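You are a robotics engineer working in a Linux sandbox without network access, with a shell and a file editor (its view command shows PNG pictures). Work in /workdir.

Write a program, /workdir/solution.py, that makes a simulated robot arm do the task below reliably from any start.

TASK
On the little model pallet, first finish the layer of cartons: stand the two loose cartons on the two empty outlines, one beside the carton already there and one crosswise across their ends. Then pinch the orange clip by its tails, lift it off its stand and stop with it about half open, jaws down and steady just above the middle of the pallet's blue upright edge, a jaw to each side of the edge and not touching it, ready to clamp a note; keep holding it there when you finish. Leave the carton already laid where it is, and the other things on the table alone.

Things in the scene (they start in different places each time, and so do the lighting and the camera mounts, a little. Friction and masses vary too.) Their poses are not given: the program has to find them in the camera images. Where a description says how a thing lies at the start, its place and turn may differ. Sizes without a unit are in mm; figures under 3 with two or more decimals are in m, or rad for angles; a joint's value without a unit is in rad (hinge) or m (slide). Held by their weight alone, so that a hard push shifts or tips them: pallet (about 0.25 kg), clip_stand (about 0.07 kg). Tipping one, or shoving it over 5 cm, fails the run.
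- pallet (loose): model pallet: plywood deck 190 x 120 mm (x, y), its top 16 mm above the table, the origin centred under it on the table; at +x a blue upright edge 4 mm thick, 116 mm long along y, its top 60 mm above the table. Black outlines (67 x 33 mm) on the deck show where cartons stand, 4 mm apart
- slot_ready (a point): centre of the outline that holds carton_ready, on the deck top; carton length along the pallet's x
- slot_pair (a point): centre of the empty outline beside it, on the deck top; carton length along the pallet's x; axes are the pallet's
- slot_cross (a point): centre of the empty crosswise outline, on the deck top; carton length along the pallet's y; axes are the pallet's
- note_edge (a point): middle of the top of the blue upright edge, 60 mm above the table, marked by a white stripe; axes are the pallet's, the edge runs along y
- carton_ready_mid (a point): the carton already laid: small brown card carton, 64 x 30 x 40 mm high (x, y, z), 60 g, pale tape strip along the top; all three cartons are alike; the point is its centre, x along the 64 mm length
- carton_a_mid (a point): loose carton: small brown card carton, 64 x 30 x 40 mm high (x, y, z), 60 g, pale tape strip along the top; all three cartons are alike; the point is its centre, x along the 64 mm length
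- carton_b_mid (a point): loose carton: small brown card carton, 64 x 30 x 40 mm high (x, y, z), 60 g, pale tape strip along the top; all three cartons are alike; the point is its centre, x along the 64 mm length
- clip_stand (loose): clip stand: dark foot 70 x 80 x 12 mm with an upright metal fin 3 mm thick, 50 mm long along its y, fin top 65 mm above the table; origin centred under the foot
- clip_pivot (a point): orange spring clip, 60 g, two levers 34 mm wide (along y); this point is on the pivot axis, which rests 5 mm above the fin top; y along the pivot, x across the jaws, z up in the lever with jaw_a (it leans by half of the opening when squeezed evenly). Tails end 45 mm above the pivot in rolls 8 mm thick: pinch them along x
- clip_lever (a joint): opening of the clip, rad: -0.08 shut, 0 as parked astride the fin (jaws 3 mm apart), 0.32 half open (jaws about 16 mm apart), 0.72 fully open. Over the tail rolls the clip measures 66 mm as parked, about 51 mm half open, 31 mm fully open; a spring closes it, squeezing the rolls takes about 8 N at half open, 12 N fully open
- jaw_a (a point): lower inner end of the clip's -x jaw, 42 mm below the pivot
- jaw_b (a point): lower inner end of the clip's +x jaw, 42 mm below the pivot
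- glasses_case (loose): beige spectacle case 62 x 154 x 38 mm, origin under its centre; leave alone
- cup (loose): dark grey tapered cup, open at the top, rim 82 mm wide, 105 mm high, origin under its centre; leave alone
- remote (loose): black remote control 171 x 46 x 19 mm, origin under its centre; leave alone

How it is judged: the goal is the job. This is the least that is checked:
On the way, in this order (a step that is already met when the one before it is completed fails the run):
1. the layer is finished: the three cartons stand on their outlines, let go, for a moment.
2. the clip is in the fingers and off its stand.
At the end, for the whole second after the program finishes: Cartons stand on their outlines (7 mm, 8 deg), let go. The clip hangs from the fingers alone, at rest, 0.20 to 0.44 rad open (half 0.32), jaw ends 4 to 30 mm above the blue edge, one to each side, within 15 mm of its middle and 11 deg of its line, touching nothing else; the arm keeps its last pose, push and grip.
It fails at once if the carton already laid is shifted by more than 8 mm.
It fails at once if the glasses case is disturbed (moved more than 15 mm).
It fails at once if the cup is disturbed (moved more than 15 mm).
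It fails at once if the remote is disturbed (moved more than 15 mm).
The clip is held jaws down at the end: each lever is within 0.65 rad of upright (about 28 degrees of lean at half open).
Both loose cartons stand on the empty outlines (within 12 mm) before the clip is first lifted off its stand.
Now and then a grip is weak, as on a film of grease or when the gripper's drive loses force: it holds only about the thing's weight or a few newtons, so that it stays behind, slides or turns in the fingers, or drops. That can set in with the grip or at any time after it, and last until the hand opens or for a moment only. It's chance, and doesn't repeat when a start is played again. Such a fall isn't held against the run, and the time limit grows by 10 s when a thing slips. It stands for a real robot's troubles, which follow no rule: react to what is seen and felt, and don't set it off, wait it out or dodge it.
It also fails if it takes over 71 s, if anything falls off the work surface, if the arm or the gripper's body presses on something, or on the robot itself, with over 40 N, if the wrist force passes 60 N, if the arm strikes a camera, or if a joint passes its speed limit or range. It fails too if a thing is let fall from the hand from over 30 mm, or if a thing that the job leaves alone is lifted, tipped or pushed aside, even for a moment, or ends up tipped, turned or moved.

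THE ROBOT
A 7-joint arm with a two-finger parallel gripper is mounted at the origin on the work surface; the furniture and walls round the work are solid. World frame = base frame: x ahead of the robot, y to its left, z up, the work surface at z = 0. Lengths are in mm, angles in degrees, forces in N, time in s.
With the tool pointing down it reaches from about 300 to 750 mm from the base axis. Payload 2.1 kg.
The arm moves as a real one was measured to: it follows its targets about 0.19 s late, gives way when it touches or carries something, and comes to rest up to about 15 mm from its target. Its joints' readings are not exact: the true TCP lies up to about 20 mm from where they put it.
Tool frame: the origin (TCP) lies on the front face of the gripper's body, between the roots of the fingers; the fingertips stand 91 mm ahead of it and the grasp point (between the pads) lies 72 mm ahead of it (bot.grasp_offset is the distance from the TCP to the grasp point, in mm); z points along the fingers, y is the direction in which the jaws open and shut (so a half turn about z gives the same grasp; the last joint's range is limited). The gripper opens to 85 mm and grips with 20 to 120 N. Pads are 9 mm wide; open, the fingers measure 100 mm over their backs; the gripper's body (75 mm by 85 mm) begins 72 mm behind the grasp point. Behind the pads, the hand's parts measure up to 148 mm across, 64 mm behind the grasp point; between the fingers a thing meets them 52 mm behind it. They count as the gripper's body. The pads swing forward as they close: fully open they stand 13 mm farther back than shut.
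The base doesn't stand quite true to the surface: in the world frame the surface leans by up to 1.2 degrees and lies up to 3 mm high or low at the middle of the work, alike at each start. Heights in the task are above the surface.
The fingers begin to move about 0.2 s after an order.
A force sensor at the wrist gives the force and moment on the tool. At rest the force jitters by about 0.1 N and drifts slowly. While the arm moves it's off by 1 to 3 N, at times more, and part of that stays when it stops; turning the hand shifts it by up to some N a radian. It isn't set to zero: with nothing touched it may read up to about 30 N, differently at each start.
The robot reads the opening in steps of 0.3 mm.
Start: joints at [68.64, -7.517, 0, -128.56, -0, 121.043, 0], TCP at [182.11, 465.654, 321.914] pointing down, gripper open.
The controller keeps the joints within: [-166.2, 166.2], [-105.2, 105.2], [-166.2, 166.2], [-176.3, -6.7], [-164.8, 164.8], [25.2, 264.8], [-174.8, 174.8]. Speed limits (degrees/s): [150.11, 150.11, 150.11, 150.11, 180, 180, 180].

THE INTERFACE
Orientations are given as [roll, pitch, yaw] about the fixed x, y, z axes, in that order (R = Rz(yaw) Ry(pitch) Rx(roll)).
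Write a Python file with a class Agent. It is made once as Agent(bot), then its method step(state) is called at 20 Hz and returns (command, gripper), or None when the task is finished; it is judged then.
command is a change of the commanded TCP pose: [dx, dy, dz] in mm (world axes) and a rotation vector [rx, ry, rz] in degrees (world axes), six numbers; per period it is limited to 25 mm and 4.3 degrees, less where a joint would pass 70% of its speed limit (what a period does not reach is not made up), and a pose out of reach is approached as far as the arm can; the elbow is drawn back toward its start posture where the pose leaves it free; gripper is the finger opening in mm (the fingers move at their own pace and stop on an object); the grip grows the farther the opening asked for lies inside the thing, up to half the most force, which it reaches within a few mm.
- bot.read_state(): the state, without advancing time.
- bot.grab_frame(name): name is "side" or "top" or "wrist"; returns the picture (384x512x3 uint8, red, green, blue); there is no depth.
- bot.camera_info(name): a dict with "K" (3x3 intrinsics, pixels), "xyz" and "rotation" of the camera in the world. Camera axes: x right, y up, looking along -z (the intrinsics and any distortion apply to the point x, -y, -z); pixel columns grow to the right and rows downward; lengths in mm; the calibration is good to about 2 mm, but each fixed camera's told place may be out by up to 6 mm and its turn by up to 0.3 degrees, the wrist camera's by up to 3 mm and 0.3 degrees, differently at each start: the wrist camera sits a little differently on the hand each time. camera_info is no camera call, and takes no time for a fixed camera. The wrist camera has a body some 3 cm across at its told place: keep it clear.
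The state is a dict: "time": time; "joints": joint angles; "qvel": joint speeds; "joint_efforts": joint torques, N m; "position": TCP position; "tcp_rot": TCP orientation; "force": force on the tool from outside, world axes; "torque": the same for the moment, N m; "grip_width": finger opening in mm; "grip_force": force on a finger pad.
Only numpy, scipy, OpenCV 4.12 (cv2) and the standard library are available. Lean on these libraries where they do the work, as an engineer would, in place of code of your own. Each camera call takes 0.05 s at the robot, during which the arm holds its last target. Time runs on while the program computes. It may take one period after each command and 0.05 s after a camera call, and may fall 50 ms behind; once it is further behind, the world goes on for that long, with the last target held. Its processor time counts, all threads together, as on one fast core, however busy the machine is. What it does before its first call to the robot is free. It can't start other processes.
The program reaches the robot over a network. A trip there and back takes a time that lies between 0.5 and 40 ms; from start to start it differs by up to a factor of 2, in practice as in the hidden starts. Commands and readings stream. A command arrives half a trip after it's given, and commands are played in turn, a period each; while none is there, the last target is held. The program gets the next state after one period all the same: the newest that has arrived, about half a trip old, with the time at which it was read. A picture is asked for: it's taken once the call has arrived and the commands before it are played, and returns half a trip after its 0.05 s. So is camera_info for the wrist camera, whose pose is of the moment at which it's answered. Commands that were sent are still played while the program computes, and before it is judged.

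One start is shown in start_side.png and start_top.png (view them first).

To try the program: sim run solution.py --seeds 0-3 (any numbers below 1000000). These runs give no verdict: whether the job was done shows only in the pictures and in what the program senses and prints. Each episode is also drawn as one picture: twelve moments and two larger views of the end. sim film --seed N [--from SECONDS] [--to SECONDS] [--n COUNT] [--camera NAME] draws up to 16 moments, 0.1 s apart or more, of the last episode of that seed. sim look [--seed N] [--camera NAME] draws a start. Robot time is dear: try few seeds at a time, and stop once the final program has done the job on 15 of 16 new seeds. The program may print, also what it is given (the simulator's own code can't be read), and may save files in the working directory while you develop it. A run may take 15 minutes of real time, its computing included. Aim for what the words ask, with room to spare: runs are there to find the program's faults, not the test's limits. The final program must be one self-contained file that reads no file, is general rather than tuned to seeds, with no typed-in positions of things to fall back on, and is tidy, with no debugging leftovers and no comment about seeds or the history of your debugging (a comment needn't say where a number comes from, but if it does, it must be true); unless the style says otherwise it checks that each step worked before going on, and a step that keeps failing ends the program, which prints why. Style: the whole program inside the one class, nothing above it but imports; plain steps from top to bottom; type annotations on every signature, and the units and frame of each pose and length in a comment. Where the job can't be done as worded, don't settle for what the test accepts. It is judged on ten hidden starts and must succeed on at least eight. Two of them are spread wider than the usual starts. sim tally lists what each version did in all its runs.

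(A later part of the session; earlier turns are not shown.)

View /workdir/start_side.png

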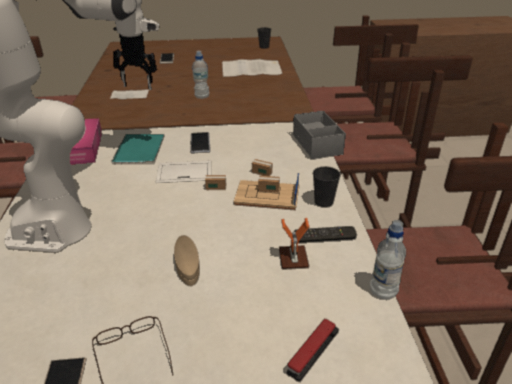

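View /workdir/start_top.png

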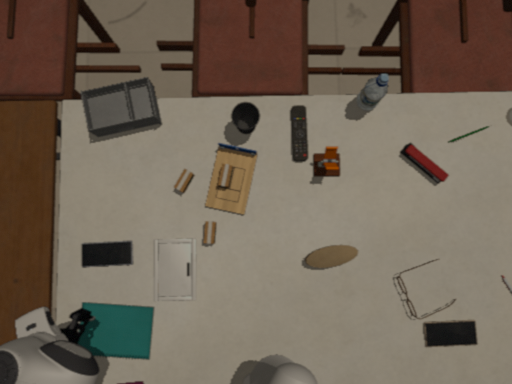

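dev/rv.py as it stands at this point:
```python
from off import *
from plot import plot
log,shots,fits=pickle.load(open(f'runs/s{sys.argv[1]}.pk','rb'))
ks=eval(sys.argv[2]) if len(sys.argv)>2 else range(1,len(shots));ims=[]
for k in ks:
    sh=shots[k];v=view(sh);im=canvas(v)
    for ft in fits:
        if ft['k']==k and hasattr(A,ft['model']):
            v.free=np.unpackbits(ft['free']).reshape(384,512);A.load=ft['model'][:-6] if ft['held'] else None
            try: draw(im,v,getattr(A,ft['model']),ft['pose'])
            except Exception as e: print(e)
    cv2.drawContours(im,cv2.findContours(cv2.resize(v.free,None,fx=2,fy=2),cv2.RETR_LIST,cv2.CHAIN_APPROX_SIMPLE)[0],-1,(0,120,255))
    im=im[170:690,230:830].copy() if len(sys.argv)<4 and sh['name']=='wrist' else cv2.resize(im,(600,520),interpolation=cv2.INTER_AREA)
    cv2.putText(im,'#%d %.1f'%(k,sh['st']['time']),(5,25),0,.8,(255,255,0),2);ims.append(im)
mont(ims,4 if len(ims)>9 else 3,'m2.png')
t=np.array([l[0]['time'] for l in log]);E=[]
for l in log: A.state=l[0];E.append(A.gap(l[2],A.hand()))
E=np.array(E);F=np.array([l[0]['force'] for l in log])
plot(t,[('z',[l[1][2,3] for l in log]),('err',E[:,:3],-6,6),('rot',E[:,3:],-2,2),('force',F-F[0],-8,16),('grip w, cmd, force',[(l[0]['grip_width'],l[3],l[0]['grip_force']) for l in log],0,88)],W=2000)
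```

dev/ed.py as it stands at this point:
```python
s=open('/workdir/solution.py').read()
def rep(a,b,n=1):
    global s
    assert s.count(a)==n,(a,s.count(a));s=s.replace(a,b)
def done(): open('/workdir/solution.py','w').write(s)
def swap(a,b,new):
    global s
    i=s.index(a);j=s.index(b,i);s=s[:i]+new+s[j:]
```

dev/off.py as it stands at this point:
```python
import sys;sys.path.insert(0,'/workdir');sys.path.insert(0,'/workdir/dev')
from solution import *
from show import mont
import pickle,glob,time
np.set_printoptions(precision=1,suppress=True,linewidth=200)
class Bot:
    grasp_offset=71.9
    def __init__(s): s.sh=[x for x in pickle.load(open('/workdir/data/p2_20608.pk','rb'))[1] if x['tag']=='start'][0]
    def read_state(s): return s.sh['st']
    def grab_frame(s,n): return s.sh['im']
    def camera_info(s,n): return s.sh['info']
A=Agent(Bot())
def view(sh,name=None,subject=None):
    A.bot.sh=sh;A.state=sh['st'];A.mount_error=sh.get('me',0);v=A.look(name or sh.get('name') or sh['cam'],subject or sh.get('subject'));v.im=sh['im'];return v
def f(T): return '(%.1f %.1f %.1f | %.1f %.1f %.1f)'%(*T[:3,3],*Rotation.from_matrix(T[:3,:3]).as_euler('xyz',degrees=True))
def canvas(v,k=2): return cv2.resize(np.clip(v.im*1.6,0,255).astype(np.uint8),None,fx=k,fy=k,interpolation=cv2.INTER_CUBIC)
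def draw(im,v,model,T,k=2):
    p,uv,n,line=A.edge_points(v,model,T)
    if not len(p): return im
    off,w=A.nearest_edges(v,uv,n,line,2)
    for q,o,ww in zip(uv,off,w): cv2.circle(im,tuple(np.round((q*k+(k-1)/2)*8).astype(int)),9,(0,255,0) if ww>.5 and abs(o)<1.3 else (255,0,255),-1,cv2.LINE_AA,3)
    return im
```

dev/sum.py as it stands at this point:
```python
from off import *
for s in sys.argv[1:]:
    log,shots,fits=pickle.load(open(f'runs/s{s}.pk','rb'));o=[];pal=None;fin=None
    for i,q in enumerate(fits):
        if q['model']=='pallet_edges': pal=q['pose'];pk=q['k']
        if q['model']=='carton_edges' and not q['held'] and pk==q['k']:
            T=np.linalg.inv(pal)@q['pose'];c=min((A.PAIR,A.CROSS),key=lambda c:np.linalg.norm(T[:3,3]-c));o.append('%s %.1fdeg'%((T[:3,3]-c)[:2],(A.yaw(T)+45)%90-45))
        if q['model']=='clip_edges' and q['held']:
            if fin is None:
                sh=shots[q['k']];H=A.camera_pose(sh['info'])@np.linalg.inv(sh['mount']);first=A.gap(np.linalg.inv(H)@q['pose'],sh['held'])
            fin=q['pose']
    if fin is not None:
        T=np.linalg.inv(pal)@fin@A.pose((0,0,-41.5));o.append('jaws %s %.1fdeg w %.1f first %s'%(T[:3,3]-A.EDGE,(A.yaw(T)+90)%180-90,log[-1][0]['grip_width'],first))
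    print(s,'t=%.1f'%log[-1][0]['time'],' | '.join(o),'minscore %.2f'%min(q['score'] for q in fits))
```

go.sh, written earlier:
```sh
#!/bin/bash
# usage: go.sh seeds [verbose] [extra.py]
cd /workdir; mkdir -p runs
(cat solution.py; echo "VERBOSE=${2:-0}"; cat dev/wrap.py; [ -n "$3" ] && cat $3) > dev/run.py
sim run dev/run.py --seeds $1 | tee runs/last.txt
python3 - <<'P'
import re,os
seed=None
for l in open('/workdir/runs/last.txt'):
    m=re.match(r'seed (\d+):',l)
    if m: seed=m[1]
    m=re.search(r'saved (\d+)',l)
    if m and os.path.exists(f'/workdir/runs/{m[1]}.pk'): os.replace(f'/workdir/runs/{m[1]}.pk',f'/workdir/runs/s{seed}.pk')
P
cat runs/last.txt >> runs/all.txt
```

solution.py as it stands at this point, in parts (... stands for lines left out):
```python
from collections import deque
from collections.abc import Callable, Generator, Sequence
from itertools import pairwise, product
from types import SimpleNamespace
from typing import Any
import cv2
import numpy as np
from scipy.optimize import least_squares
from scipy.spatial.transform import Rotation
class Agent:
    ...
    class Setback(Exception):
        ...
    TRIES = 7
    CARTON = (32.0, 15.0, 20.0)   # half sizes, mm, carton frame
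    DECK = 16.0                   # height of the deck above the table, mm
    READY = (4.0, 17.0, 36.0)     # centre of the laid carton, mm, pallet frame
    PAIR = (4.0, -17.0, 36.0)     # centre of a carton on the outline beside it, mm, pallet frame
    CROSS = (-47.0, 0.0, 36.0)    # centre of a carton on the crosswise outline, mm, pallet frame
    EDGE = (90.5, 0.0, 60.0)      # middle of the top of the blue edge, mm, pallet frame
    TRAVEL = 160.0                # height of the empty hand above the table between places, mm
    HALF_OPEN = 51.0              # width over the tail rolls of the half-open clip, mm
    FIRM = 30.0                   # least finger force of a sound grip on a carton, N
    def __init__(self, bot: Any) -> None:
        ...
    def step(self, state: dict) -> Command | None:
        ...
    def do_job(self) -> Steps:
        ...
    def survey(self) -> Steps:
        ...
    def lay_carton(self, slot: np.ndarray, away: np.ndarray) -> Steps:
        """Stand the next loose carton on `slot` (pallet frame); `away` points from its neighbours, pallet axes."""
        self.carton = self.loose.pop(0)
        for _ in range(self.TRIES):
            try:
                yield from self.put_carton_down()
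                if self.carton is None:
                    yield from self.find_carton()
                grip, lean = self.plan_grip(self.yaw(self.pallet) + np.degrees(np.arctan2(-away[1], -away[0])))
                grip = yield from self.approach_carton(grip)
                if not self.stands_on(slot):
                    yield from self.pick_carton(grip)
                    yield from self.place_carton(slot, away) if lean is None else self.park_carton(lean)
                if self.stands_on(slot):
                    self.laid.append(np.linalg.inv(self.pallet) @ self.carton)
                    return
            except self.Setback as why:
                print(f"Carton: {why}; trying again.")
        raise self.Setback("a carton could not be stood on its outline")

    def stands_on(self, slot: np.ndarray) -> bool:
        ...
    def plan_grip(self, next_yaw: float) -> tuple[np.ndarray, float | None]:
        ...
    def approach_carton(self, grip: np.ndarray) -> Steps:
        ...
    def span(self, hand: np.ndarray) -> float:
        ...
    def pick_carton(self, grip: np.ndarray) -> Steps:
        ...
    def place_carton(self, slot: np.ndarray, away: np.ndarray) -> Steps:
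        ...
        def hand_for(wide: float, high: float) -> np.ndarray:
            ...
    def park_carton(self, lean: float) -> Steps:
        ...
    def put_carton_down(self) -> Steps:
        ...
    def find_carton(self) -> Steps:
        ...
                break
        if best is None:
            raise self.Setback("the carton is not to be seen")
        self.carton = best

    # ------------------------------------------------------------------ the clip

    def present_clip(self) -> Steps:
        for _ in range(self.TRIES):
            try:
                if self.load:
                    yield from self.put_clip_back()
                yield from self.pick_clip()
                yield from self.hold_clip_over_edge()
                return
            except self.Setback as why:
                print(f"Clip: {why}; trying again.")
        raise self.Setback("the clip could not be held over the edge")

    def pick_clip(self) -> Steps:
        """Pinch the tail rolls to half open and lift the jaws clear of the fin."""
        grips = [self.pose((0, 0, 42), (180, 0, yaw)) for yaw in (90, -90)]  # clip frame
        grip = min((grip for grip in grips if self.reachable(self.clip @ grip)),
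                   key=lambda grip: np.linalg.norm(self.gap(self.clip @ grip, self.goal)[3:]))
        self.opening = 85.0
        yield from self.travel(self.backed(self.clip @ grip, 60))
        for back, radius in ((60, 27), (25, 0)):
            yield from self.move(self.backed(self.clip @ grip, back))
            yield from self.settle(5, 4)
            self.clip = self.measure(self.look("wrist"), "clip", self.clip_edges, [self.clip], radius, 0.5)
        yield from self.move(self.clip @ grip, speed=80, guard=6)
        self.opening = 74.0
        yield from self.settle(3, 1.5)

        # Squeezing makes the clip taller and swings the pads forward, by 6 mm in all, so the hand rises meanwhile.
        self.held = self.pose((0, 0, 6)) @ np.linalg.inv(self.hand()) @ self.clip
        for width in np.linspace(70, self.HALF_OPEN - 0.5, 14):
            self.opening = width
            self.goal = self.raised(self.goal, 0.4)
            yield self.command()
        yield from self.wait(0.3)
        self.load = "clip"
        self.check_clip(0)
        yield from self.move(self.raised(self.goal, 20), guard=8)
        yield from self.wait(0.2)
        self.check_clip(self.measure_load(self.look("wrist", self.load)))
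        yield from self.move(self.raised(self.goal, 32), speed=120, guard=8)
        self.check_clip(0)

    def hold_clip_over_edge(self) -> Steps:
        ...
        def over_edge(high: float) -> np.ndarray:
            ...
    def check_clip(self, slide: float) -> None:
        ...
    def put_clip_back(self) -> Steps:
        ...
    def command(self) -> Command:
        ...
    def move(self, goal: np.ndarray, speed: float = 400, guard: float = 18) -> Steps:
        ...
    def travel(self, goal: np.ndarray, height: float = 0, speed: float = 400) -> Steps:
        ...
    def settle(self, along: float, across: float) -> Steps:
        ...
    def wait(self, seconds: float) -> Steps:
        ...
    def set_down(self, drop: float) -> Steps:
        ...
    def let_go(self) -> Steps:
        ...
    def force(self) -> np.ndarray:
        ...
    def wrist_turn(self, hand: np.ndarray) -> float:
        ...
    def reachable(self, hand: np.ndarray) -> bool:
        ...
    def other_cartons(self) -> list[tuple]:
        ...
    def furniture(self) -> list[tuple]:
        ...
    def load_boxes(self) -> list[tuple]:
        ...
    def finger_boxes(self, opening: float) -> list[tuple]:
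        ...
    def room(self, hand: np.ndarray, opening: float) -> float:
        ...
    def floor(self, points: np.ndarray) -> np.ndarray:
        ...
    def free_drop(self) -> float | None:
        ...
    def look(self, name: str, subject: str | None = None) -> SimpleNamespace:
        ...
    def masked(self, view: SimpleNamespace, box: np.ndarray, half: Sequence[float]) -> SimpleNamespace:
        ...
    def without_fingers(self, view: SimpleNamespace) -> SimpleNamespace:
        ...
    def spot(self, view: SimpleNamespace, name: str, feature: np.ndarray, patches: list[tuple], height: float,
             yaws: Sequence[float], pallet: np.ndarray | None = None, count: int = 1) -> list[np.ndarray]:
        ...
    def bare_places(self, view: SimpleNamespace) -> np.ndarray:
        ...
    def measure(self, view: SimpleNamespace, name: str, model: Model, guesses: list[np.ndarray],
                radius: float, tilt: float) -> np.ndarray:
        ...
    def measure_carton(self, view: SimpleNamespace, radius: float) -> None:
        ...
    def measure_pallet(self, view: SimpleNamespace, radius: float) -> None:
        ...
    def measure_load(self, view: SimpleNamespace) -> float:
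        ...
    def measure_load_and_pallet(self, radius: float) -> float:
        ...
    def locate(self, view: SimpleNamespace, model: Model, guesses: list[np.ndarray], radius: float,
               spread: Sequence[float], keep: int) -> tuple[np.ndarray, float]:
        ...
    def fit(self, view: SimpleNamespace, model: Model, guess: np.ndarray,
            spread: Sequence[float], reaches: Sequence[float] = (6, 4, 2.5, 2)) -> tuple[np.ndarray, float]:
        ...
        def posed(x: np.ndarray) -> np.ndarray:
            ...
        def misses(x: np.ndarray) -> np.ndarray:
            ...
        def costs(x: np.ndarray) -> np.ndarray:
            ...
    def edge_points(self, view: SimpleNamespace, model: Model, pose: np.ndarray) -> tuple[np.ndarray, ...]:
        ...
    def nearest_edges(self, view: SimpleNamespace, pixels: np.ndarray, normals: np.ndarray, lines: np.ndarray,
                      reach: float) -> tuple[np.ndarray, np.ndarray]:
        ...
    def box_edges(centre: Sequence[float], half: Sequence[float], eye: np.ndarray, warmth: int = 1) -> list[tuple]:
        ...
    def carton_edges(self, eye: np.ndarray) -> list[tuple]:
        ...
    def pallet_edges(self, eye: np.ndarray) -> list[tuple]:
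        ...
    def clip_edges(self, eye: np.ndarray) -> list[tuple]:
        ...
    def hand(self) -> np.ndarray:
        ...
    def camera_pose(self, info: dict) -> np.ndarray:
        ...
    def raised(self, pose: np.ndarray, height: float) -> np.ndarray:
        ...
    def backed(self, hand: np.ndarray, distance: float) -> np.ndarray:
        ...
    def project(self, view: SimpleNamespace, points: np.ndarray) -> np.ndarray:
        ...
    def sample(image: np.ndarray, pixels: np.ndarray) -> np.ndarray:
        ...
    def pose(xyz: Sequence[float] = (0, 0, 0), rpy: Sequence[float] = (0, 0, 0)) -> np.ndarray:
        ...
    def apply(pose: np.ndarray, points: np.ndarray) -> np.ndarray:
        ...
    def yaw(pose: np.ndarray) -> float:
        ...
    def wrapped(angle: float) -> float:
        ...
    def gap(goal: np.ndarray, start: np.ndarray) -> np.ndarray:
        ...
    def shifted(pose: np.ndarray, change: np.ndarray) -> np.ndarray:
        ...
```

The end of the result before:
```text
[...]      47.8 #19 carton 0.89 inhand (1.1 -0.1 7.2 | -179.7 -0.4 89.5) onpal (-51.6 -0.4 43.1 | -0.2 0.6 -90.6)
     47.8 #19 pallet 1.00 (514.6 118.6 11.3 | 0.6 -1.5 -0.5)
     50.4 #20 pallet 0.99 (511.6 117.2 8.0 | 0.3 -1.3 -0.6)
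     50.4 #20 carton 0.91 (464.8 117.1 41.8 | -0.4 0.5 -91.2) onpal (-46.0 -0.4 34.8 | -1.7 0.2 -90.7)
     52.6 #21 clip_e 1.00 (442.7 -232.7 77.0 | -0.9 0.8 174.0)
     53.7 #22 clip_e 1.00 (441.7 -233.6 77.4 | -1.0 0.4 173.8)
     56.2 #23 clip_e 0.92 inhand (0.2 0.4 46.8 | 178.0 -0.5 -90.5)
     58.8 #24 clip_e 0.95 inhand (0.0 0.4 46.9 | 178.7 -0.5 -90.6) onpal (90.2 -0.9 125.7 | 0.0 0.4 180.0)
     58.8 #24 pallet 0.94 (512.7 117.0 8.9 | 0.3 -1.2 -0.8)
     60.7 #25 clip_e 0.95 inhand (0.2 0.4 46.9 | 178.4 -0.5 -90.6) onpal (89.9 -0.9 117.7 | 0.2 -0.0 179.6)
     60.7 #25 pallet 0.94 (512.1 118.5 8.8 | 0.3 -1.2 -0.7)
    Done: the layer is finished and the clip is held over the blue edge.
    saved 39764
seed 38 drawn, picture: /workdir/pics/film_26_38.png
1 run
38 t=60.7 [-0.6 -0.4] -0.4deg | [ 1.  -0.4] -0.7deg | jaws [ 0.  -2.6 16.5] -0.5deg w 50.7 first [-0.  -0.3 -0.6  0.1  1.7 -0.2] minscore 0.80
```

```bash
cd /workdir && python3 - <<'E'
import pickle,numpy as np
log,shots,fits=pickle.load(open('runs/s38.pk','rb'))
for a,b in ((6.3,9.9),(11.8,13.4),(27.6,29.2),(31,32.2)):
    print()
    for l in log:
        st=l[0]
        if a<st['time']<b: print('%.2f w %.1f cmd %.1f f %.1f z %.1f %s'%(st['time'],st['grip_width'],l[3],st['grip_force'],st['position'][2],l[4][-40:]))
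E
```

View /workdir/pics/film_26_38.png

```text

6.31 w 79.9 cmd 80.0 f 0.0 z 118.5 lay_carton/pick_carton/move
6.36 w 79.9 cmd 80.0 f 0.0 z 114.6 lay_carton/pick_carton/move
6.41 w 79.9 cmd 80.0 f 0.0 z 111.8 lay_carton/pick_carton/move
6.46 w 79.9 cmd 80.0 f 0.0 z 110.1 lay_carton/pick_carton/settle
6.51 w 79.9 cmd 80.0 f 0.0 z 109.5 lay_carton/pick_carton/settle
6.56 w 79.9 cmd 80.0 f 0.0 z 109.5 lay_carton/pick_carton/settle
6.61 w 79.9 cmd 80.0 f 0.0 z 109.9 lay_carton/pick_carton/settle
6.66 w 79.9 cmd 80.0 f 0.0 z 110.3 lay_carton/pick_carton/settle
6.71 w 79.9 cmd 80.0 f 0.0 z 110.5 lay_carton/pick_carton/settle
6.76 w 79.9 cmd 56.0 f 0.0 z 110.6 lay_carton/pick_carton/wait
6.81 w 79.9 cmd 56.0 f 0.0 z 110.6 lay_carton/pick_carton/wait
6.86 w 79.9 cmd 56.0 f 0.0 z 110.6 lay_carton/pick_carton/wait
6.91 w 79.9 cmd 56.0 f 0.0 z 110.5 lay_carton/pick_carton/wait
6.96 w 79.9 cmd 56.0 f 0.0 z 110.4 lay_carton/pick_carton/wait
7.01 w 75.4 cmd 56.0 f 0.0 z 110.4 lay_carton/pick_carton/wait
7.06 w 67.9 cmd 56.0 f 0.0 z 110.4 lay_carton/pick_carton/wait
7.11 w 61.4 cmd 56.0 f 68.9 z 111.3 lay_carton/pick_carton/wait
7.16 w 61.4 cmd 56.0 f 65.0 z 112.7 lay_carton/pick_carton/wait
7.21 w 61.4 cmd 56.0 f 65.0 z 112.5 lay_carton/pick_carton/wait
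7.26 w 61.4 cmd 56.0 f 65.0 z 111.6 lay_carton/pick_carton/wait
7.31 w 61.4 cmd 56.0 f 65.6 z 111.2 lay_carton/pick_carton/wait
7.36 w 61.4 cmd 56.0 f 65.4 z 111.2 lay_carton/pick_carton/move
7.41 w 61.4 cmd 56.0 f 65.4 z 111.2 lay_carton/pick_carton/move
7.46 w 61.4 cmd 56.0 f 65.4 z 111.2 lay_carton/pick_carton/move
7.51 w 61.4 cmd 56.0 f 65.4 z 111.2 lay_carton/pick_carton/move
7.56 w 61.4 cmd 56.0 f 65.3 z 111.2 lay_carton/pick_carton/move
7.61 w 61.4 cmd 56.0 f 65.1 z 111.4 lay_carton/pick_carton/move
7.66 w 61.4 cmd 56.0 f 65.1 z 111.7 lay_carton/pick_carton/move
7.71 w 61.4 cmd 56.0 f 65.0 z 112.8 lay_carton/pick_carton/wait
7.76 w 61.4 cmd 56.0 f 65.0 z 114.8 lay_carton/pick_carton/wait
7.81 w 61.4 cmd 56.0 f 65.0 z 117.5 lay_carton/pick_carton/wait
7.86 w 61.4 cmd 56.0 f 65.0 z 120.6 lay_carton/pick_carton/wait
7.91 w 61.4 cmd 56.0 f 65.0 z 123.3 lay_carton/place_carton/travel/move
8.14 w 61.4 cmd 56.0 f 65.0 z 126.0 lay_carton/place_carton/travel/move
8.19 w 61.4 cmd 56.0 f 65.0 z 126.0 lay_carton/place_carton/travel/move
8.24 w 61.4 cmd 56.0 f 65.0 z 125.9 lay_carton/place_carton/travel/move
8.29 w 61.4 cmd 56.0 f 65.1 z 125.9 lay_carton/place_carton/travel/move
8.34 w 63.0 cmd 56.0 f 23.9 z 126.2 lay_carton/put_carton_down/set_down
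8.39 w 63.7 cmd 56.0 f 7.1 z 127.5 lay_carton/put_carton_down/set_down
8.44 w 63.7 cmd 56.0 f 4.8 z 130.7 lay_carton/put_carton_down/set_down
8.49 w 61.4 cmd 56.0 f 67.2 z 135.4 lay_carton/put_carton_down/set_down
8.54 w 61.4 cmd 56.0 f 66.4 z 140.2 lay_carton/put_carton_down/set_down
8.59 w 61.4 cmd 56.0 f 66.5 z 143.3 lay_carton/put_carton_down/set_down
8.64 w 61.4 cmd 56.0 f 66.5 z 143.3 lay_carton/put_carton_down/set_down
8.69 w 61.4 cmd 56.0 f 66.5 z 140.3 lay_carton/put_carton_down/set_down
8.74 w 61.4 cmd 56.0 f 66.5 z 135.3 lay_carton/put_carton_down/set_down
8.79 w 61.4 cmd 56.0 f 66.5 z 129.4 lay_carton/put_carton_down/set_down
8.84 w 61.4 cmd 56.0 f 66.5 z 124.1 lay_carton/put_carton_down/set_down
8.89 w 61.4 cmd 56.0 f 66.5 z 119.9 lay_carton/put_carton_down/set_down
8.94 w 61.4 cmd 56.0 f 66.5 z 117.4 lay_carton/put_carton_down/set_down
8.99 w 61.4 cmd 56.0 f 66.5 z 116.4 lay_carton/put_carton_down/set_down
9.04 w 61.4 cmd 56.0 f 66.5 z 116.4 lay_carton/put_carton_down/set_down
9.09 w 61.4 cmd 56.0 f 66.5 z 116.6 lay_carton/put_carton_down/set_down
9.14 w 61.4 cmd 56.0 f 66.5 z 116.7 lay_carton/put_carton_down/set_down
9.19 w 61.4 cmd 56.0 f 66.5 z 116.7 lay_carton/put_carton_down/set_down
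9.24 w 61.4 cmd 56.0 f 66.5 z 116.6 lay_carton/put_carton_down/set_down
9.29 w 61.4 cmd 56.0 f 66.5 z 116.2 lay_carton/put_carton_down/set_down
9.34 w 61.4 cmd 56.0 f 66.5 z 115.6 lay_carton/put_carton_down/set_down
9.39 w 61.4 cmd 56.0 f 66.9 z 115.2 lay_carton/put_carton_down/set_down
9.44 w 61.4 cmd 83.4 f 66.8 z 115.2 ton/put_carton_down/set_down/let_go/wait
9.49 w 61.4 cmd 83.4 f 66.8 z 115.2 ton/put_carton_down/set_down/let_go/wait
9.54 w 61.4 cmd 83.4 f 66.8 z 115.2 ton/put_carton_down/set_down/let_go/wait
9.59 w 61.4 cmd 83.4 f 66.8 z 115.2 ton/put_carton_down/set_down/let_go/wait
9.64 w 61.4 cmd 83.4 f 66.8 z 115.2 ton/put_carton_down/set_down/let_go/wait
9.69 w 66.0 cmd 83.4 f 0.0 z 115.2 ton/put_carton_down/set_down/let_go/wait
9.74 w 73.5 cmd 83.4 f 0.0 z 115.2 ton/put_carton_down/set_down/let_go/wait
9.79 w 80.9 cmd 83.4 f 0.0 z 115.2 ton/put_carton_down/set_down/let_go/wait
9.84 w 83.2 cmd 80.0 f 0.0 z 115.2 lay_carton/approach_carton/move
9.89 w 83.5 cmd 80.0 f 0.0 z 115.2 lay_carton/approach_carton/move

11.82 w 79.9 cmd 80.0 f 0.0 z 112.9 lay_carton/pick_carton/move
11.87 w 79.9 cmd 80.0 f 0.0 z 110.4 lay_carton/pick_carton/move
11.92 w 79.9 cmd 80.0 f 0.0 z 109.1 lay_carton/pick_carton/settle
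11.97 w 79.9 cmd 80.0 f 0.0 z 108.6 lay_carton/pick_carton/settle
12.02 w 79.9 cmd 80.0 f 0.0 z 108.6 lay_carton/pick_carton/settle
12.07 w 79.9 cmd 80.0 f 0.0 z 108.9 lay_carton/pick_carton/settle
12.12 w 79.9 cmd 80.0 f 0.0 z 109.2 lay_carton/pick_carton/settle
12.17 w 79.9 cmd 80.0 f 0.0 z 109.4 lay_carton/pick_carton/settle
12.22 w 79.9 cmd 80.0 f 0.0 z 109.5 lay_carton/pick_carton/settle
12.27 w 79.9 cmd 80.0 f 0.0 z 109.6 lay_carton/pick_carton/settle
12.32 w 79.9 cmd 56.0 f 0.0 z 109.6 lay_carton/pick_carton/wait
12.37 w 79.9 cmd 56.0 f 0.0 z 109.7 lay_carton/pick_carton/wait
12.42 w 79.9 cmd 56.0 f 0.0 z 109.6 lay_carton/pick_carton/wait
12.47 w 79.9 cmd 56.0 f 0.0 z 109.6 lay_carton/pick_carton/wait
12.52 w 79.9 cmd 56.0 f 0.0 z 109.5 lay_carton/pick_carton/wait
12.57 w 75.4 cmd 56.0 f 0.0 z 109.3 lay_carton/pick_carton/wait
12.62 w 67.9 cmd 56.0 f 0.0 z 109.2 lay_carton/pick_carton/wait
12.67 w 61.8 cmd 56.0 f 68.9 z 109.9 lay_carton/pick_carton/wait
12.72 w 61.8 cmd 56.0 f 65.0 z 111.3 lay_carton/pick_carton/wait
12.77 w 61.8 cmd 56.0 f 65.0 z 111.3 lay_carton/pick_carton/wait
12.82 w 61.8 cmd 56.0 f 65.0 z 110.5 lay_carton/pick_carton/wait
12.87 w 61.8 cmd 56.0 f 66.2 z 109.6 lay_carton/pick_carton/wait
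12.92 w 63.0 cmd 85.0 f 26.0 z 109.5 lay_carton/put_carton_down/let_go/wait
12.97 w 63.4 cmd 85.0 f 19.4 z 109.0 lay_carton/put_carton_down/let_go/wait
13.02 w 63.4 cmd 85.0 f 17.6 z 108.8 lay_carton/put_carton_down/let_go/wait
13.07 w 63.4 cmd 85.0 f 17.6 z 108.8 lay_carton/put_carton_down/let_go/wait
13.12 w 63.4 cmd 85.0 f 17.6 z 108.8 lay_carton/put_carton_down/let_go/wait
13.17 w 68.2 cmd 85.0 f 0.0 z 108.7 lay_carton/put_carton_down/let_go/wait
13.22 w 75.4 cmd 85.0 f 0.0 z 108.5 lay_carton/put_carton_down/let_go/wait
13.27 w 82.9 cmd 85.0 f 0.0 z 108.2 lay_carton/put_carton_down/let_go/wait
13.32 w 84.8 cmd 80.0 f 0.0 z 108.0 lay_carton/approach_carton/move
13.37 w 85.1 cmd 80.0 f 0.0 z 107.9 lay_carton/approach_carton/move

27.62 w 46.1 cmd 46.0 f 0.0 z 111.9 lay_carton/pick_carton/move
27.67 w 46.1 cmd 46.0 f 0.0 z 110.3 lay_carton/pick_carton/settle
27.72 w 46.1 cmd 46.0 f 0.0 z 109.7 lay_carton/pick_carton/settle
27.77 w 46.1 cmd 46.0 f 0.0 z 109.8 lay_carton/pick_carton/settle
27.82 w 46.1 cmd 46.0 f 0.0 z 110.4 lay_carton/pick_carton/settle
27.87 w 46.1 cmd 46.0 f 0.0 z 111.0 lay_carton/pick_carton/settle
27.92 w 46.1 cmd 46.0 f 0.0 z 111.4 lay_carton/pick_carton/settle
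27.97 w 46.1 cmd 46.0 f 0.0 z 111.6 lay_carton/pick_carton/settle
28.02 w 46.1 cmd 46.0 f 0.0 z 111.6 lay_carton/pick_carton/settle
28.07 w 46.1 cmd 22.0 f 0.0 z 111.3 lay_carton/pick_carton/wait
28.12 w 46.1 cmd 22.0 f 0.0 z 111.0 lay_carton/pick_carton/wait
28.17 w 46.1 cmd 22.0 f 0.0 z 110.6 lay_carton/pick_carton/wait
28.22 w 46.1 cmd 22.0 f 0.0 z 110.3 lay_carton/pick_carton/wait
28.27 w 46.1 cmd 22.0 f 0.0 z 110.1 lay_carton/pick_carton/wait
28.32 w 41.3 cmd 22.0 f 0.0 z 109.9 lay_carton/pick_carton/wait
28.37 w 33.8 cmd 22.0 f 0.0 z 109.8 lay_carton/pick_carton/wait
28.42 w 27.9 cmd 22.0 f 61.1 z 110.2 lay_carton/pick_carton/wait
28.47 w 27.6 cmd 22.0 f 59.1 z 111.0 lay_carton/pick_carton/wait
28.52 w 27.6 cmd 22.0 f 59.1 z 111.0 lay_carton/pick_carton/wait
28.57 w 27.6 cmd 22.0 f 59.1 z 110.5 lay_carton/pick_carton/wait
28.62 w 27.6 cmd 22.0 f 59.7 z 110.0 lay_carton/pick_carton/wait
28.67 w 28.9 cmd 50.9 f 22.5 z 109.9 lay_carton/put_carton_down/let_go/wait
28.72 w 29.6 cmd 50.9 f 12.6 z 109.6 lay_carton/put_carton_down/let_go/wait
28.77 w 29.6 cmd 50.9 f 11.3 z 109.6 lay_carton/put_carton_down/let_go/wait
28.82 w 29.6 cmd 50.9 f 11.0 z 109.6 lay_carton/put_carton_down/let_go/wait
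28.87 w 29.6 cmd 50.9 f 11.0 z 109.6 lay_carton/put_carton_down/let_go/wait
28.92 w 34.5 cmd 50.9 f 0.0 z 109.5 lay_carton/put_carton_down/let_go/wait
28.97 w 41.6 cmd 50.9 f 0.0 z 109.4 lay_carton/put_carton_down/let_go/wait
29.02 w 49.4 cmd 50.9 f 0.0 z 109.2 lay_carton/put_carton_down/let_go/wait
29.07 w 51.0 cmd 46.0 f 0.0 z 109.1 lay_carton/approach_carton/move
29.12 w 51.0 cmd 46.0 f 0.0 z 108.9 lay_carton/approach_carton/move
29.17 w 51.0 cmd 46.0 f 0.0 z 108.9 lay_carton/approach_carton/move

31.04 w 46.1 cmd 46.0 f 0.0 z 123.7 lay_carton/pick_carton/move
31.09 w 46.1 cmd 46.0 f 0.0 z 118.7 lay_carton/pick_carton/move
31.14 w 46.1 cmd 46.0 f 0.0 z 114.6 lay_carton/pick_carton/move
31.19 w 46.1 cmd 46.0 f 0.0 z 111.7 lay_carton/pick_carton/move
31.24 w 46.1 cmd 46.0 f 0.0 z 110.1 lay_carton/pick_carton/settle
31.29 w 46.1 cmd 46.0 f 0.0 z 109.6 lay_carton/pick_carton/settle
31.34 w 46.1 cmd 46.0 f 0.0 z 109.7 lay_carton/pick_carton/settle
31.39 w 46.1 cmd 46.0 f 0.0 z 109.8 lay_carton/pick_carton/settle
31.44 w 46.1 cmd 46.0 f 0.0 z 109.8 lay_carton/pick_carton/settle
31.49 w 46.1 cmd 22.0 f 0.0 z 109.9 lay_carton/pick_carton/wait
31.54 w 46.1 cmd 22.0 f 0.0 z 109.9 lay_carton/pick_carton/wait
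31.59 w 46.1 cmd 22.0 f 0.0 z 109.9 lay_carton/pick_carton/wait
31.64 w 46.1 cmd 22.0 f 0.0 z 109.9 lay_carton/pick_carton/wait
31.69 w 46.1 cmd 22.0 f 0.0 z 109.9 lay_carton/pick_carton/wait
31.74 w 41.3 cmd 22.0 f 0.0 z 110.0 lay_carton/pick_carton/wait
31.79 w 33.8 cmd 22.0 f 0.9 z 110.2 lay_carton/pick_carton/wait
31.84 w 27.9 cmd 22.0 f 61.1 z 110.8 lay_carton/pick_carton/wait
31.89 w 27.6 cmd 22.0 f 59.1 z 111.5 lay_carton/pick_carton/wait
31.94 w 27.6 cmd 22.0 f 59.1 z 111.6 lay_carton/pick_carton/wait
31.99 w 27.6 cmd 22.0 f 59.1 z 111.5 lay_carton/pick_carton/wait
32.04 w 27.6 cmd 22.0 f 59.1 z 111.3 lay_carton/pick_carton/wait
32.09 w 27.6 cmd 22.0 f 59.1 z 111.0 lay_carton/pick_carton/move
32.14 w 27.6 cmd 22.0 f 59.4 z 110.8 lay_carton/pick_carton/move
32.19 w 27.6 cmd 22.0 f 59.2 z 110.8 lay_carton/pick_carton/move
```

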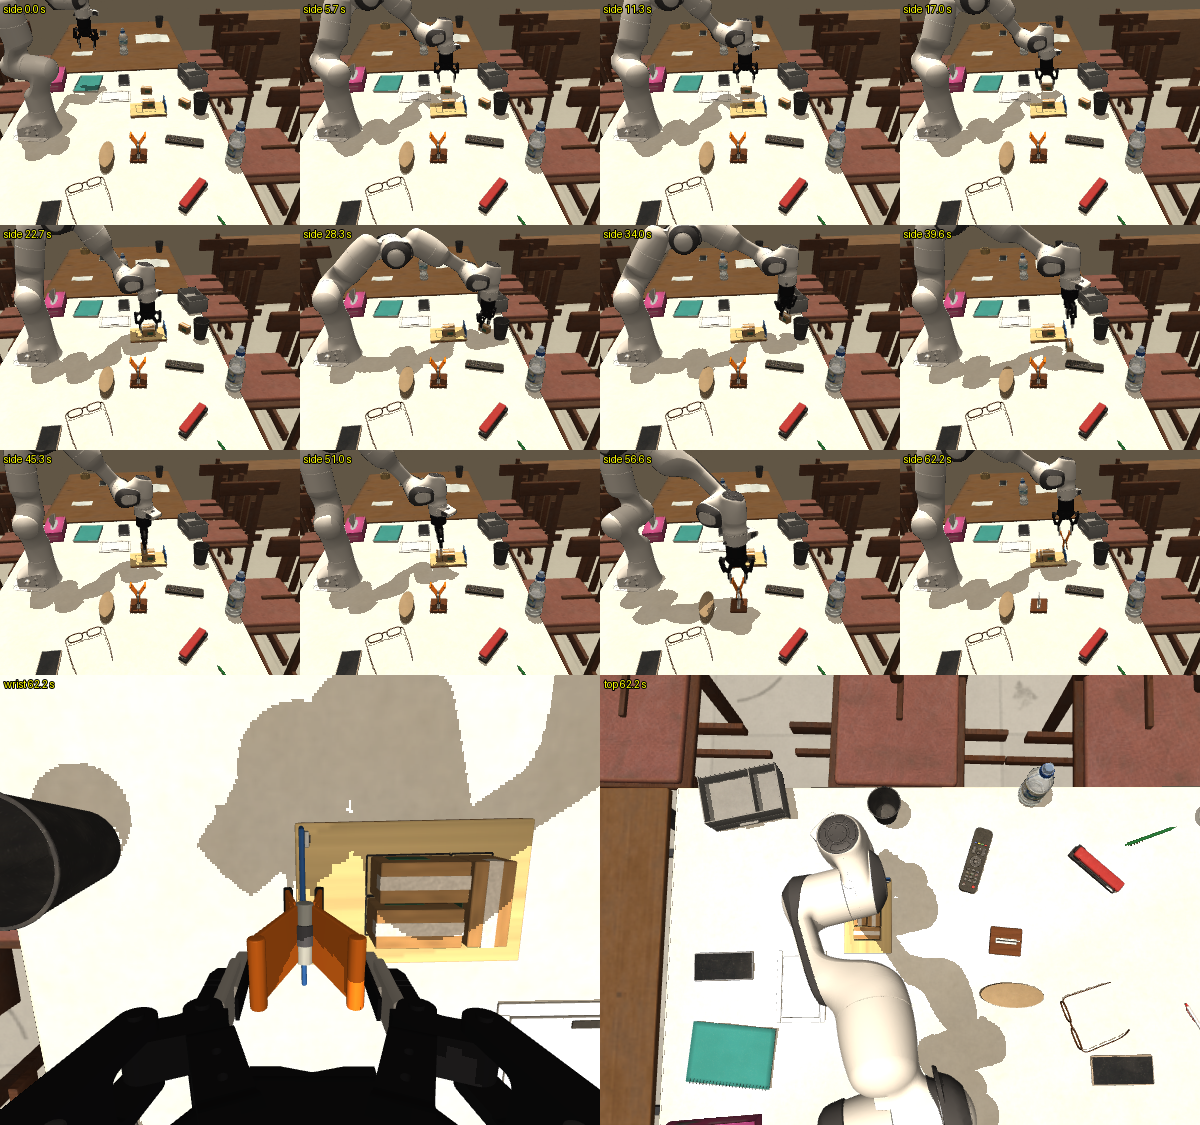

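```bash
cd /workdir && cat > dev/inj_c.py <<'E'
_W=Agent
class Agent(_W):
    stage=0;active=False
    def alter(s,r):
        w=s.where()
        if s.stage==0 and s.load=='clip' and s.hand()[2,3]-s.clip[2,3]>48+LIFT:
            s.stage=1;s.active=True;print('%5.1f INJECT open'%s.state['time'])
        if s.active and s.load is None: s.active=False
        return (r[0],WIDE) if s.active else r
    def check_clip(s,slide):
        if s.stage==1 and 'hold_clip' in s.where2:
            s.stage=2;print('%5.1f INJECT slide'%s.state['time']);slide=9
        super().check_clip(slide)
    def hook(s,st): s.where2=s.where()
    def lay_carton(s,*a):
        return
        yield
E
(echo "LIFT=8;WIDE=68."; cat dev/inj_c.py) > dev/inj.py; dev/go.sh 15 1 dev/inj.py
```

```text
seed 15: ran (18.68 s, 0.87 s of it while the program computed)
  peaks (forces smoothed over 0.04 s; joint_speed as a share of its limit): {'wrist_N': 3.37, 'joint_speed': 0.41}
  printed:
      2.9 #1 pallet 0.91 (622.1 24.8 10.1 | -0.1 -1.3 13.1)
      2.9 #1 pallet 0.94 (622.2 24.7 10.6 | -0.3 -1.8 13.0)
      4.3 #2 clip_e 1.00 (574.0 -161.1 78.5 | 0.3 -0.9 1.4)
      5.4 #3 clip_e 1.00 (572.7 -163.2 79.2 | 0.7 -0.6 1.4)
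      7.8 INJECT open
      7.9 #4 clip_e 1.00 inhand (-0.9 2.2 46.6 | -178.6 -0.2 90.0)
    Clip: the clip slipped out of the fingers; trying again.
      9.5 #5 clip_e 0.66 (578.6 -157.4 77.4 | 0.7 -0.4 1.9)
     10.5 #6 clip_e 0.38 (577.9 -156.3 78.3 | 0.7 -0.6 2.4)
    Clip: the clip is not where it was expected; trying again.
     11.6 #7 clip_e 0.54 (578.0 -157.6 82.2 | 0.8 -0.5 -2.3)
    Clip: the clip is not where it was expected; trying again.
     11.9 #8 clip_e 0.50 (577.9 -157.8 82.4 | 0.8 -0.4 -2.0)
    Clip: the clip is not where it was expected; trying again.
     12.2 #9 clip_e 0.69 (577.4 -157.9 78.2 | 0.8 -0.7 1.1)
     13.2 #10 clip_e 0.44 (577.7 -158.6 85.6 | 0.6 -0.8 1.5)
    Clip: the clip is not where it was expected; trying again.
     14.2 #11 clip_e 0.70 (577.9 -158.0 78.3 | 0.8 -0.6 1.6)
     15.2 #12 clip_e 0.49 (577.6 -158.3 84.3 | 0.7 -0.9 1.1)
    Clip: the clip is not where it was expected; trying again.
     16.2 #13 clip_e 0.73 (577.7 -157.8 77.7 | 0.8 -0.7 1.5)
     17.3 #14 clip_e 0.49 (577.7 -158.7 86.6 | 0.8 -0.8 1.4)
    Clip: the clip is not where it was expected; trying again.
    Stopped: the clip could not be held over the edge.
    saved 39434
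seed 15 drawn, picture: /workdir/pics/film_27_15.png
1 run
```

```bash
cd /workdir && python3 dev/rv.py 15 "[2,3,4,5,6,10]"
```

View /workdir/m2.png

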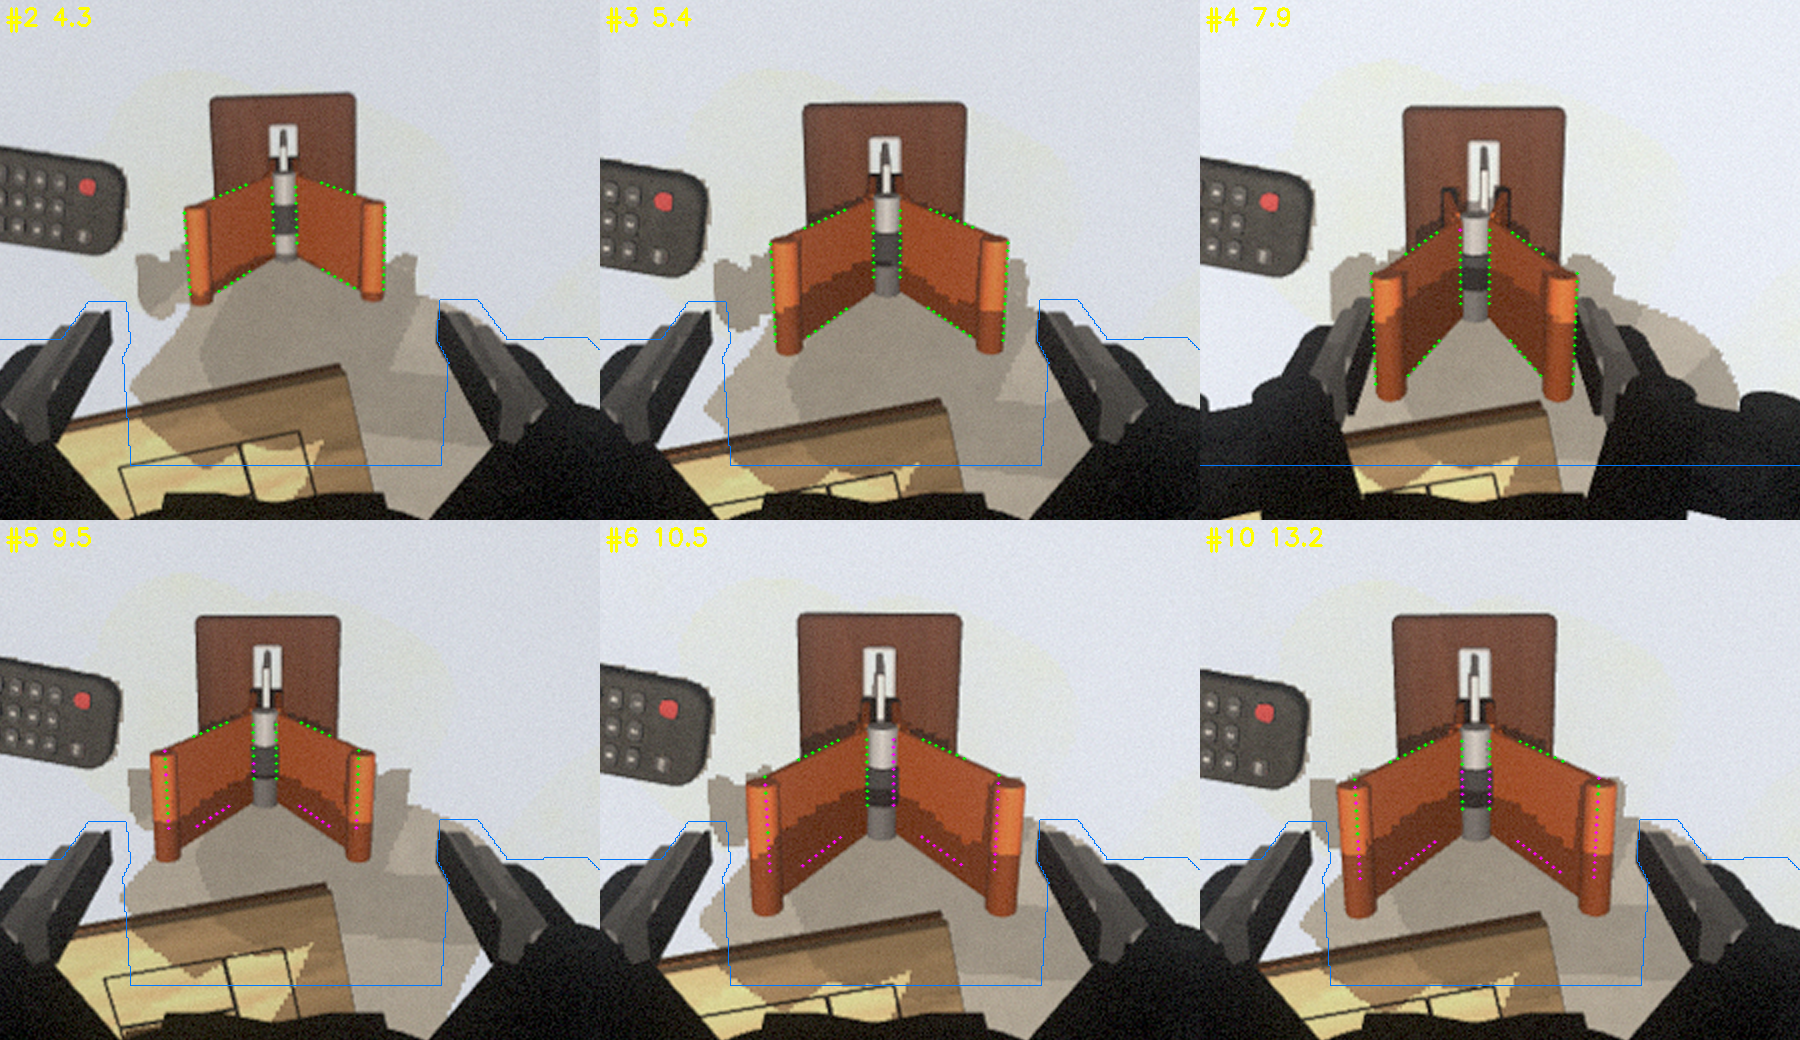

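```bash
cd /workdir && python3 - <<'E'
import sys;sys.path.insert(0,'dev');from ed import *
swap("    def present_clip(self)","        yield from self.move(self.clip @ grip, speed=80",'''    def present_clip(self) -> Steps:
        for attempt in range(self.TRIES):
            try:
                if self.load:
                    yield from self.put_clip_back()
                grip = yield from self.approach_clip(parked=attempt == 0)
                yield from self.pick_clip(grip)
                yield from self.hold_clip_over_edge()
                return
            except self.Setback as why:
                print(f"Clip: {why}.")
        raise self.Setback("the clip could not be held over the edge")

    def approach_clip(self, parked: bool) -> Steps:
        """Come down over the clip, measuring it on the way; returns the hand pose that pinches its tail rolls."""
        grips = [self.pose((0, 0, 42), (180, 0, yaw)) for yaw in (90, -90)]  # clip frame
        grip = min(grips, key=lambda grip: (not self.reachable(self.clip @ grip),
                                            np.linalg.norm(self.gap(self.clip @ grip, self.goal)[3:])))
        # A clip that was let go may have clamped at any height on its stand, and askew.
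        perches = [(0, 0)] if parked else product(range(-27, 37, 9), range(-20, 21, 10))  # (mm up, swing)
        perches = [self.pose((0, 0, up), (swing, 0, 0)) for up, swing in perches]  # clip frame
        self.opening = 85.0
        yield from self.travel(self.backed(self.clip @ grip, 60 if parked else 80))
        for back, radius, guesses in ((60 if parked else 80, 27, perches), (25, 0, [np.eye(4)])):
            yield from self.move(self.backed(self.clip @ grip, back))
            yield from self.settle(5, 4)
            self.clip = self.measure(self.look("wrist"), "clip", self.clip_edges,
                                     [self.clip @ guess for guess in guesses], radius, 0.5 if parked else 4)
        return self.clip @ grip

    def pick_clip(self, grip: np.ndarray) -> Steps:
        """Pinch the tail rolls to half open and lift the jaws clear of the stand."""
''')
rep("yield from self.move(self.clip @ grip, speed=80, guard=6)","yield from self.move(grip, speed=80, guard=6)")
rep('print(f"Carton: {why}; trying again.")','print(f"Carton: {why}.")')
done()
E
cat > dev/t7.py <<'E'
from off import *
log,shots,fits=pickle.load(open('runs/s15.pk','rb'))
c=[q for q in fits if q['k']==3][0]['pose']
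for k in (2,5,7,9,11):
    v=view(shots[k]);t=time.time()
    G=[c@A.pose((0,0,u),(s,0,0)) for u,s in product(range(-27,37,9),range(-20,21,10))]
    T=A.measure(v,'clip',A.clip_edges,G,27,4);print(k,f(T),A.fit(v,A.clip_edges,T,(1,)*6,(2,))[1],time.time()-t)
E
python3 dev/t7.py
```

```text
2 (573.9 -160.8 78.4 | 0.8 -0.6 1.4) 1.0 0.3627641201019287
5 (578.0 -164.4 106.8 | 0.9 -0.8 1.6) 1.0 0.35633087158203125
7 (577.8 -164.2 106.9 | 0.9 -0.6 1.6) 1.0 0.3511326313018799
9 (577.8 -164.2 106.7 | 0.9 -0.6 1.6) 1.0 0.35161328315734863
11 (577.9 -164.3 106.8 | 0.9 -0.8 1.6) 1.0 0.35530662536621094
```

```bash
cd /workdir && dev/go.sh 15 1 dev/inj.py; python3 dev/sum.py 15
```

```text
seed 15: ran (28.42 s, 2.08 s of it while the program computed)
  peaks (forces smoothed over 0.04 s; joint_speed as a share of its limit): {'wrist_N': 4.01, 'joint_speed': 0.41}
  printed:
      2.9 #1 pallet 0.90 (622.1 24.8 10.1 | -0.1 -1.3 13.0)
      2.9 #1 pallet 0.95 (622.2 24.7 10.6 | -0.3 -1.8 13.0)
      4.4 #2 clip_e 1.00 (574.0 -161.1 78.6 | 0.3 -0.9 1.4)
      5.5 #3 clip_e 1.00 (572.7 -163.3 79.1 | 0.7 -0.6 1.3)
      7.9 INJECT open
      8.0 #4 clip_e 1.00 inhand (-0.9 2.2 46.7 | -178.6 -0.2 90.0)
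    Clip: the clip slipped out of the fingers.
      9.7 #5 clip_e 1.00 (578.0 -164.6 106.7 | 1.0 -0.8 1.6)
     11.0 #6 clip_e 1.00 (577.8 -164.1 106.8 | 1.3 -0.8 1.6)
     13.6 #7 clip_e 1.00 inhand (-0.6 1.5 47.6 | -179.0 -0.9 90.0)
     15.9 #8 clip_e 1.00 inhand (-0.6 1.5 47.6 | -179.1 -0.9 90.1) onpal (89.7 -1.4 127.7 | 0.1 -0.4 -0.0)
     15.9 #8 pallet 0.98 (621.5 21.1 10.4 | -0.6 -1.5 12.9)
     15.9 INJECT slide
    Clip: the clip slid in the fingers.
     20.3 #9 clip_e 1.00 (708.9 40.3 79.4 | -2.0 -0.9 12.9) onpal (91.3 -1.5 66.6 | -1.5 0.6 -0.0)
     21.8 #10 clip_e 1.00 (708.2 40.7 80.7 | -1.5 -0.9 12.8) onpal (90.7 -0.9 67.9 | -0.9 0.6 -0.1)
     24.2 slide 3.6
     24.2 #11 clip_e 1.00 inhand (-2.0 1.0 44.4 | -179.7 -1.5 89.8) onpal (95.7 -4.0 95.6 | -0.8 1.6 -0.0)
     25.4 #12 clip_e 1.00 inhand (-2.0 1.0 44.5 | -179.8 -1.6 89.7) onpal (94.2 -4.4 125.2 | -0.9 1.9 -0.0)
     25.4 #12 pallet 0.96 (621.4 21.8 9.4 | -0.7 -1.0 13.0)
     26.9 #13 clip_e 1.00 inhand (-2.1 1.0 44.4 | -179.8 -1.6 89.8) onpal (89.5 -1.4 117.2 | -0.5 0.4 -0.3)
     26.9 #13 pallet 0.97 (621.7 21.9 11.1 | -0.5 -1.7 13.0)
    Done: the layer is finished and the clip is held over the blue edge.
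    saved 39434
seed 15 drawn, picture: /workdir/pics/film_28_15.png
1 run
15 t=26.9 jaws [-0.7 -1.5 12.9] -0.3deg w 50.7 first [ 0.4  1.7 -0.7  0.6  1.8  0.4] minscore 0.90
```

```bash
cd /workdir && grep -n -E "^seed 1[234]: |INJECT" runs/all.txt | head -20; grep -A40 "^seed 14: " runs/all.txt | tail -42 | head -30
```

```text
383:      9.2 INJECT [-89. 148.  80.]
410:seed 13: ran (24.43 s, 1.51 s of it while the program computed)
419:     10.4 INJECT [-14. 164. 100.]
436:seed 12: stopped at 41.39 s: the arm or the gripper's body pressed on something with over 40 N (41.39 s, 3.52 s of it while the program computed)
445:      9.8 INJECT [ 38. 122.  97.]
468:seed 14: ran (62.93 s, 3.6 s of it while the program computed)
477:      9.4 INJECT [12. 67. 98.]
515:seed 12: ran (67.98 s, 2.36 s of it while the program computed)
528:     15.6 INJECT [ 39. 123.  96.]
557:seed 14: ran (23.12 s, 3.42 s of it while the program computed)
566:      9.5 INJECT [13. 66. 98.]
648:      7.8 INJECT open
678:      7.9 INJECT open
686:     15.9 INJECT slide
--
seed 14: ran (23.12 s, 3.42 s of it while the program computed)
  peaks (forces smoothed over 0.04 s; joint_speed as a share of its limit): {'wrist_N': 12.81, 'joint_speed': 0.53}
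  printed:
      2.7 #1 pallet 0.94 (526.4 51.7 8.3 | 0.1 -1.4 -12.3)
      2.7 #1 pallet 0.97 (526.4 51.6 8.6 | 0.0 -1.8 -12.3)
      2.7 plan (560.6 206.8 34.6 | 178.2 -0.3 70.0) None room 18.0
      4.3 #2 carton 0.97 (560.1 212.7 28.5 | 0.4 -1.3 -20.1)
      5.5 #3 carton 1.00 (558.5 213.2 29.3 | 0.0 -0.8 -19.8)
      8.1 #4 carton 1.00 inhand (0.3 -1.1 8.3 | 179.7 0.4 89.7)
      9.5 INJECT [13. 66. 98.]
    Carton: the carton slipped out of the fingers; trying again.
     10.9 #5 carton 0.57 (556.1 12.1 30.5 | -99.0 5.0 -158.3) onpal (38.2 -32.3 20.7 | -100.0 3.5 -146.0)
     10.9 #5 carton 0.35 (576.5 14.7 57.4 | 69.8 88.5 147.8) onpal (58.3 -25.4 47.0 | 81.1 86.7 171.4)
     10.9 #5 carton 0.51 (537.3 10.0 38.8 | -90.4 -1.4 22.0) onpal (20.5 -38.3 29.6 | -89.3 0.1 34.4)
     10.9 #5 carton 0.72 (538.1 7.6 39.8 | 109.4 -1.3 22.1) onpal (21.9 -40.5 30.6 | 110.4 0.2 34.4)
     10.9 #5 carton 0.41 (455.6 37.1 28.8 | -98.9 0.7 78.1) onpal (-65.3 -29.3 22.4 | -97.0 0.7 90.5)
     10.9 #5 carton 0.42 (461.4 36.1 45.2 | 147.0 1.1 78.3) onpal (-59.0 -29.1 38.6 | 148.9 1.0 90.6)
     10.9 plan (539.1 5.0 45.2 | 178.5 -27.0 112.7) -48.0 room 3.1
     15.1 #6 carton 0.80 (534.3 0.2 34.4 | 89.7 0.6 21.9) onpal (19.5 -48.6 25.2 | 90.8 2.1 34.3)
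     16.4 #7 carton 0.58 (530.2 3.6 35.0 | 90.3 6.5 24.6) onpal (14.8 -46.2 26.0 | 91.4 8.0 37.1)
    Carton: the hand met something; trying again.
     17.7 plan (530.8 3.9 41.0 | -173.5 0.0 114.6) 0 room 1.4
     18.8 #8 carton 0.69 (538.6 4.4 38.1 | 88.5 -0.6 21.8) onpal (23.0 -43.6 28.9 | 89.5 1.0 34.1)
     21.3 slide 18.2
     21.3 #9 carton 0.68 inhand (6.8 0.5 9.5 | -61.6 2.3 91.3) onpal (23.3 -37.5 42.9 | 117.3 -1.7 33.4)
    Carton: the carton slid in the fingers; trying again.
    Carton: there is no room to set the carton down; trying again.
    Carton: there is no room to set the carton down; trying again.
    Carton: there is no room to set the carton down; trying again.
```

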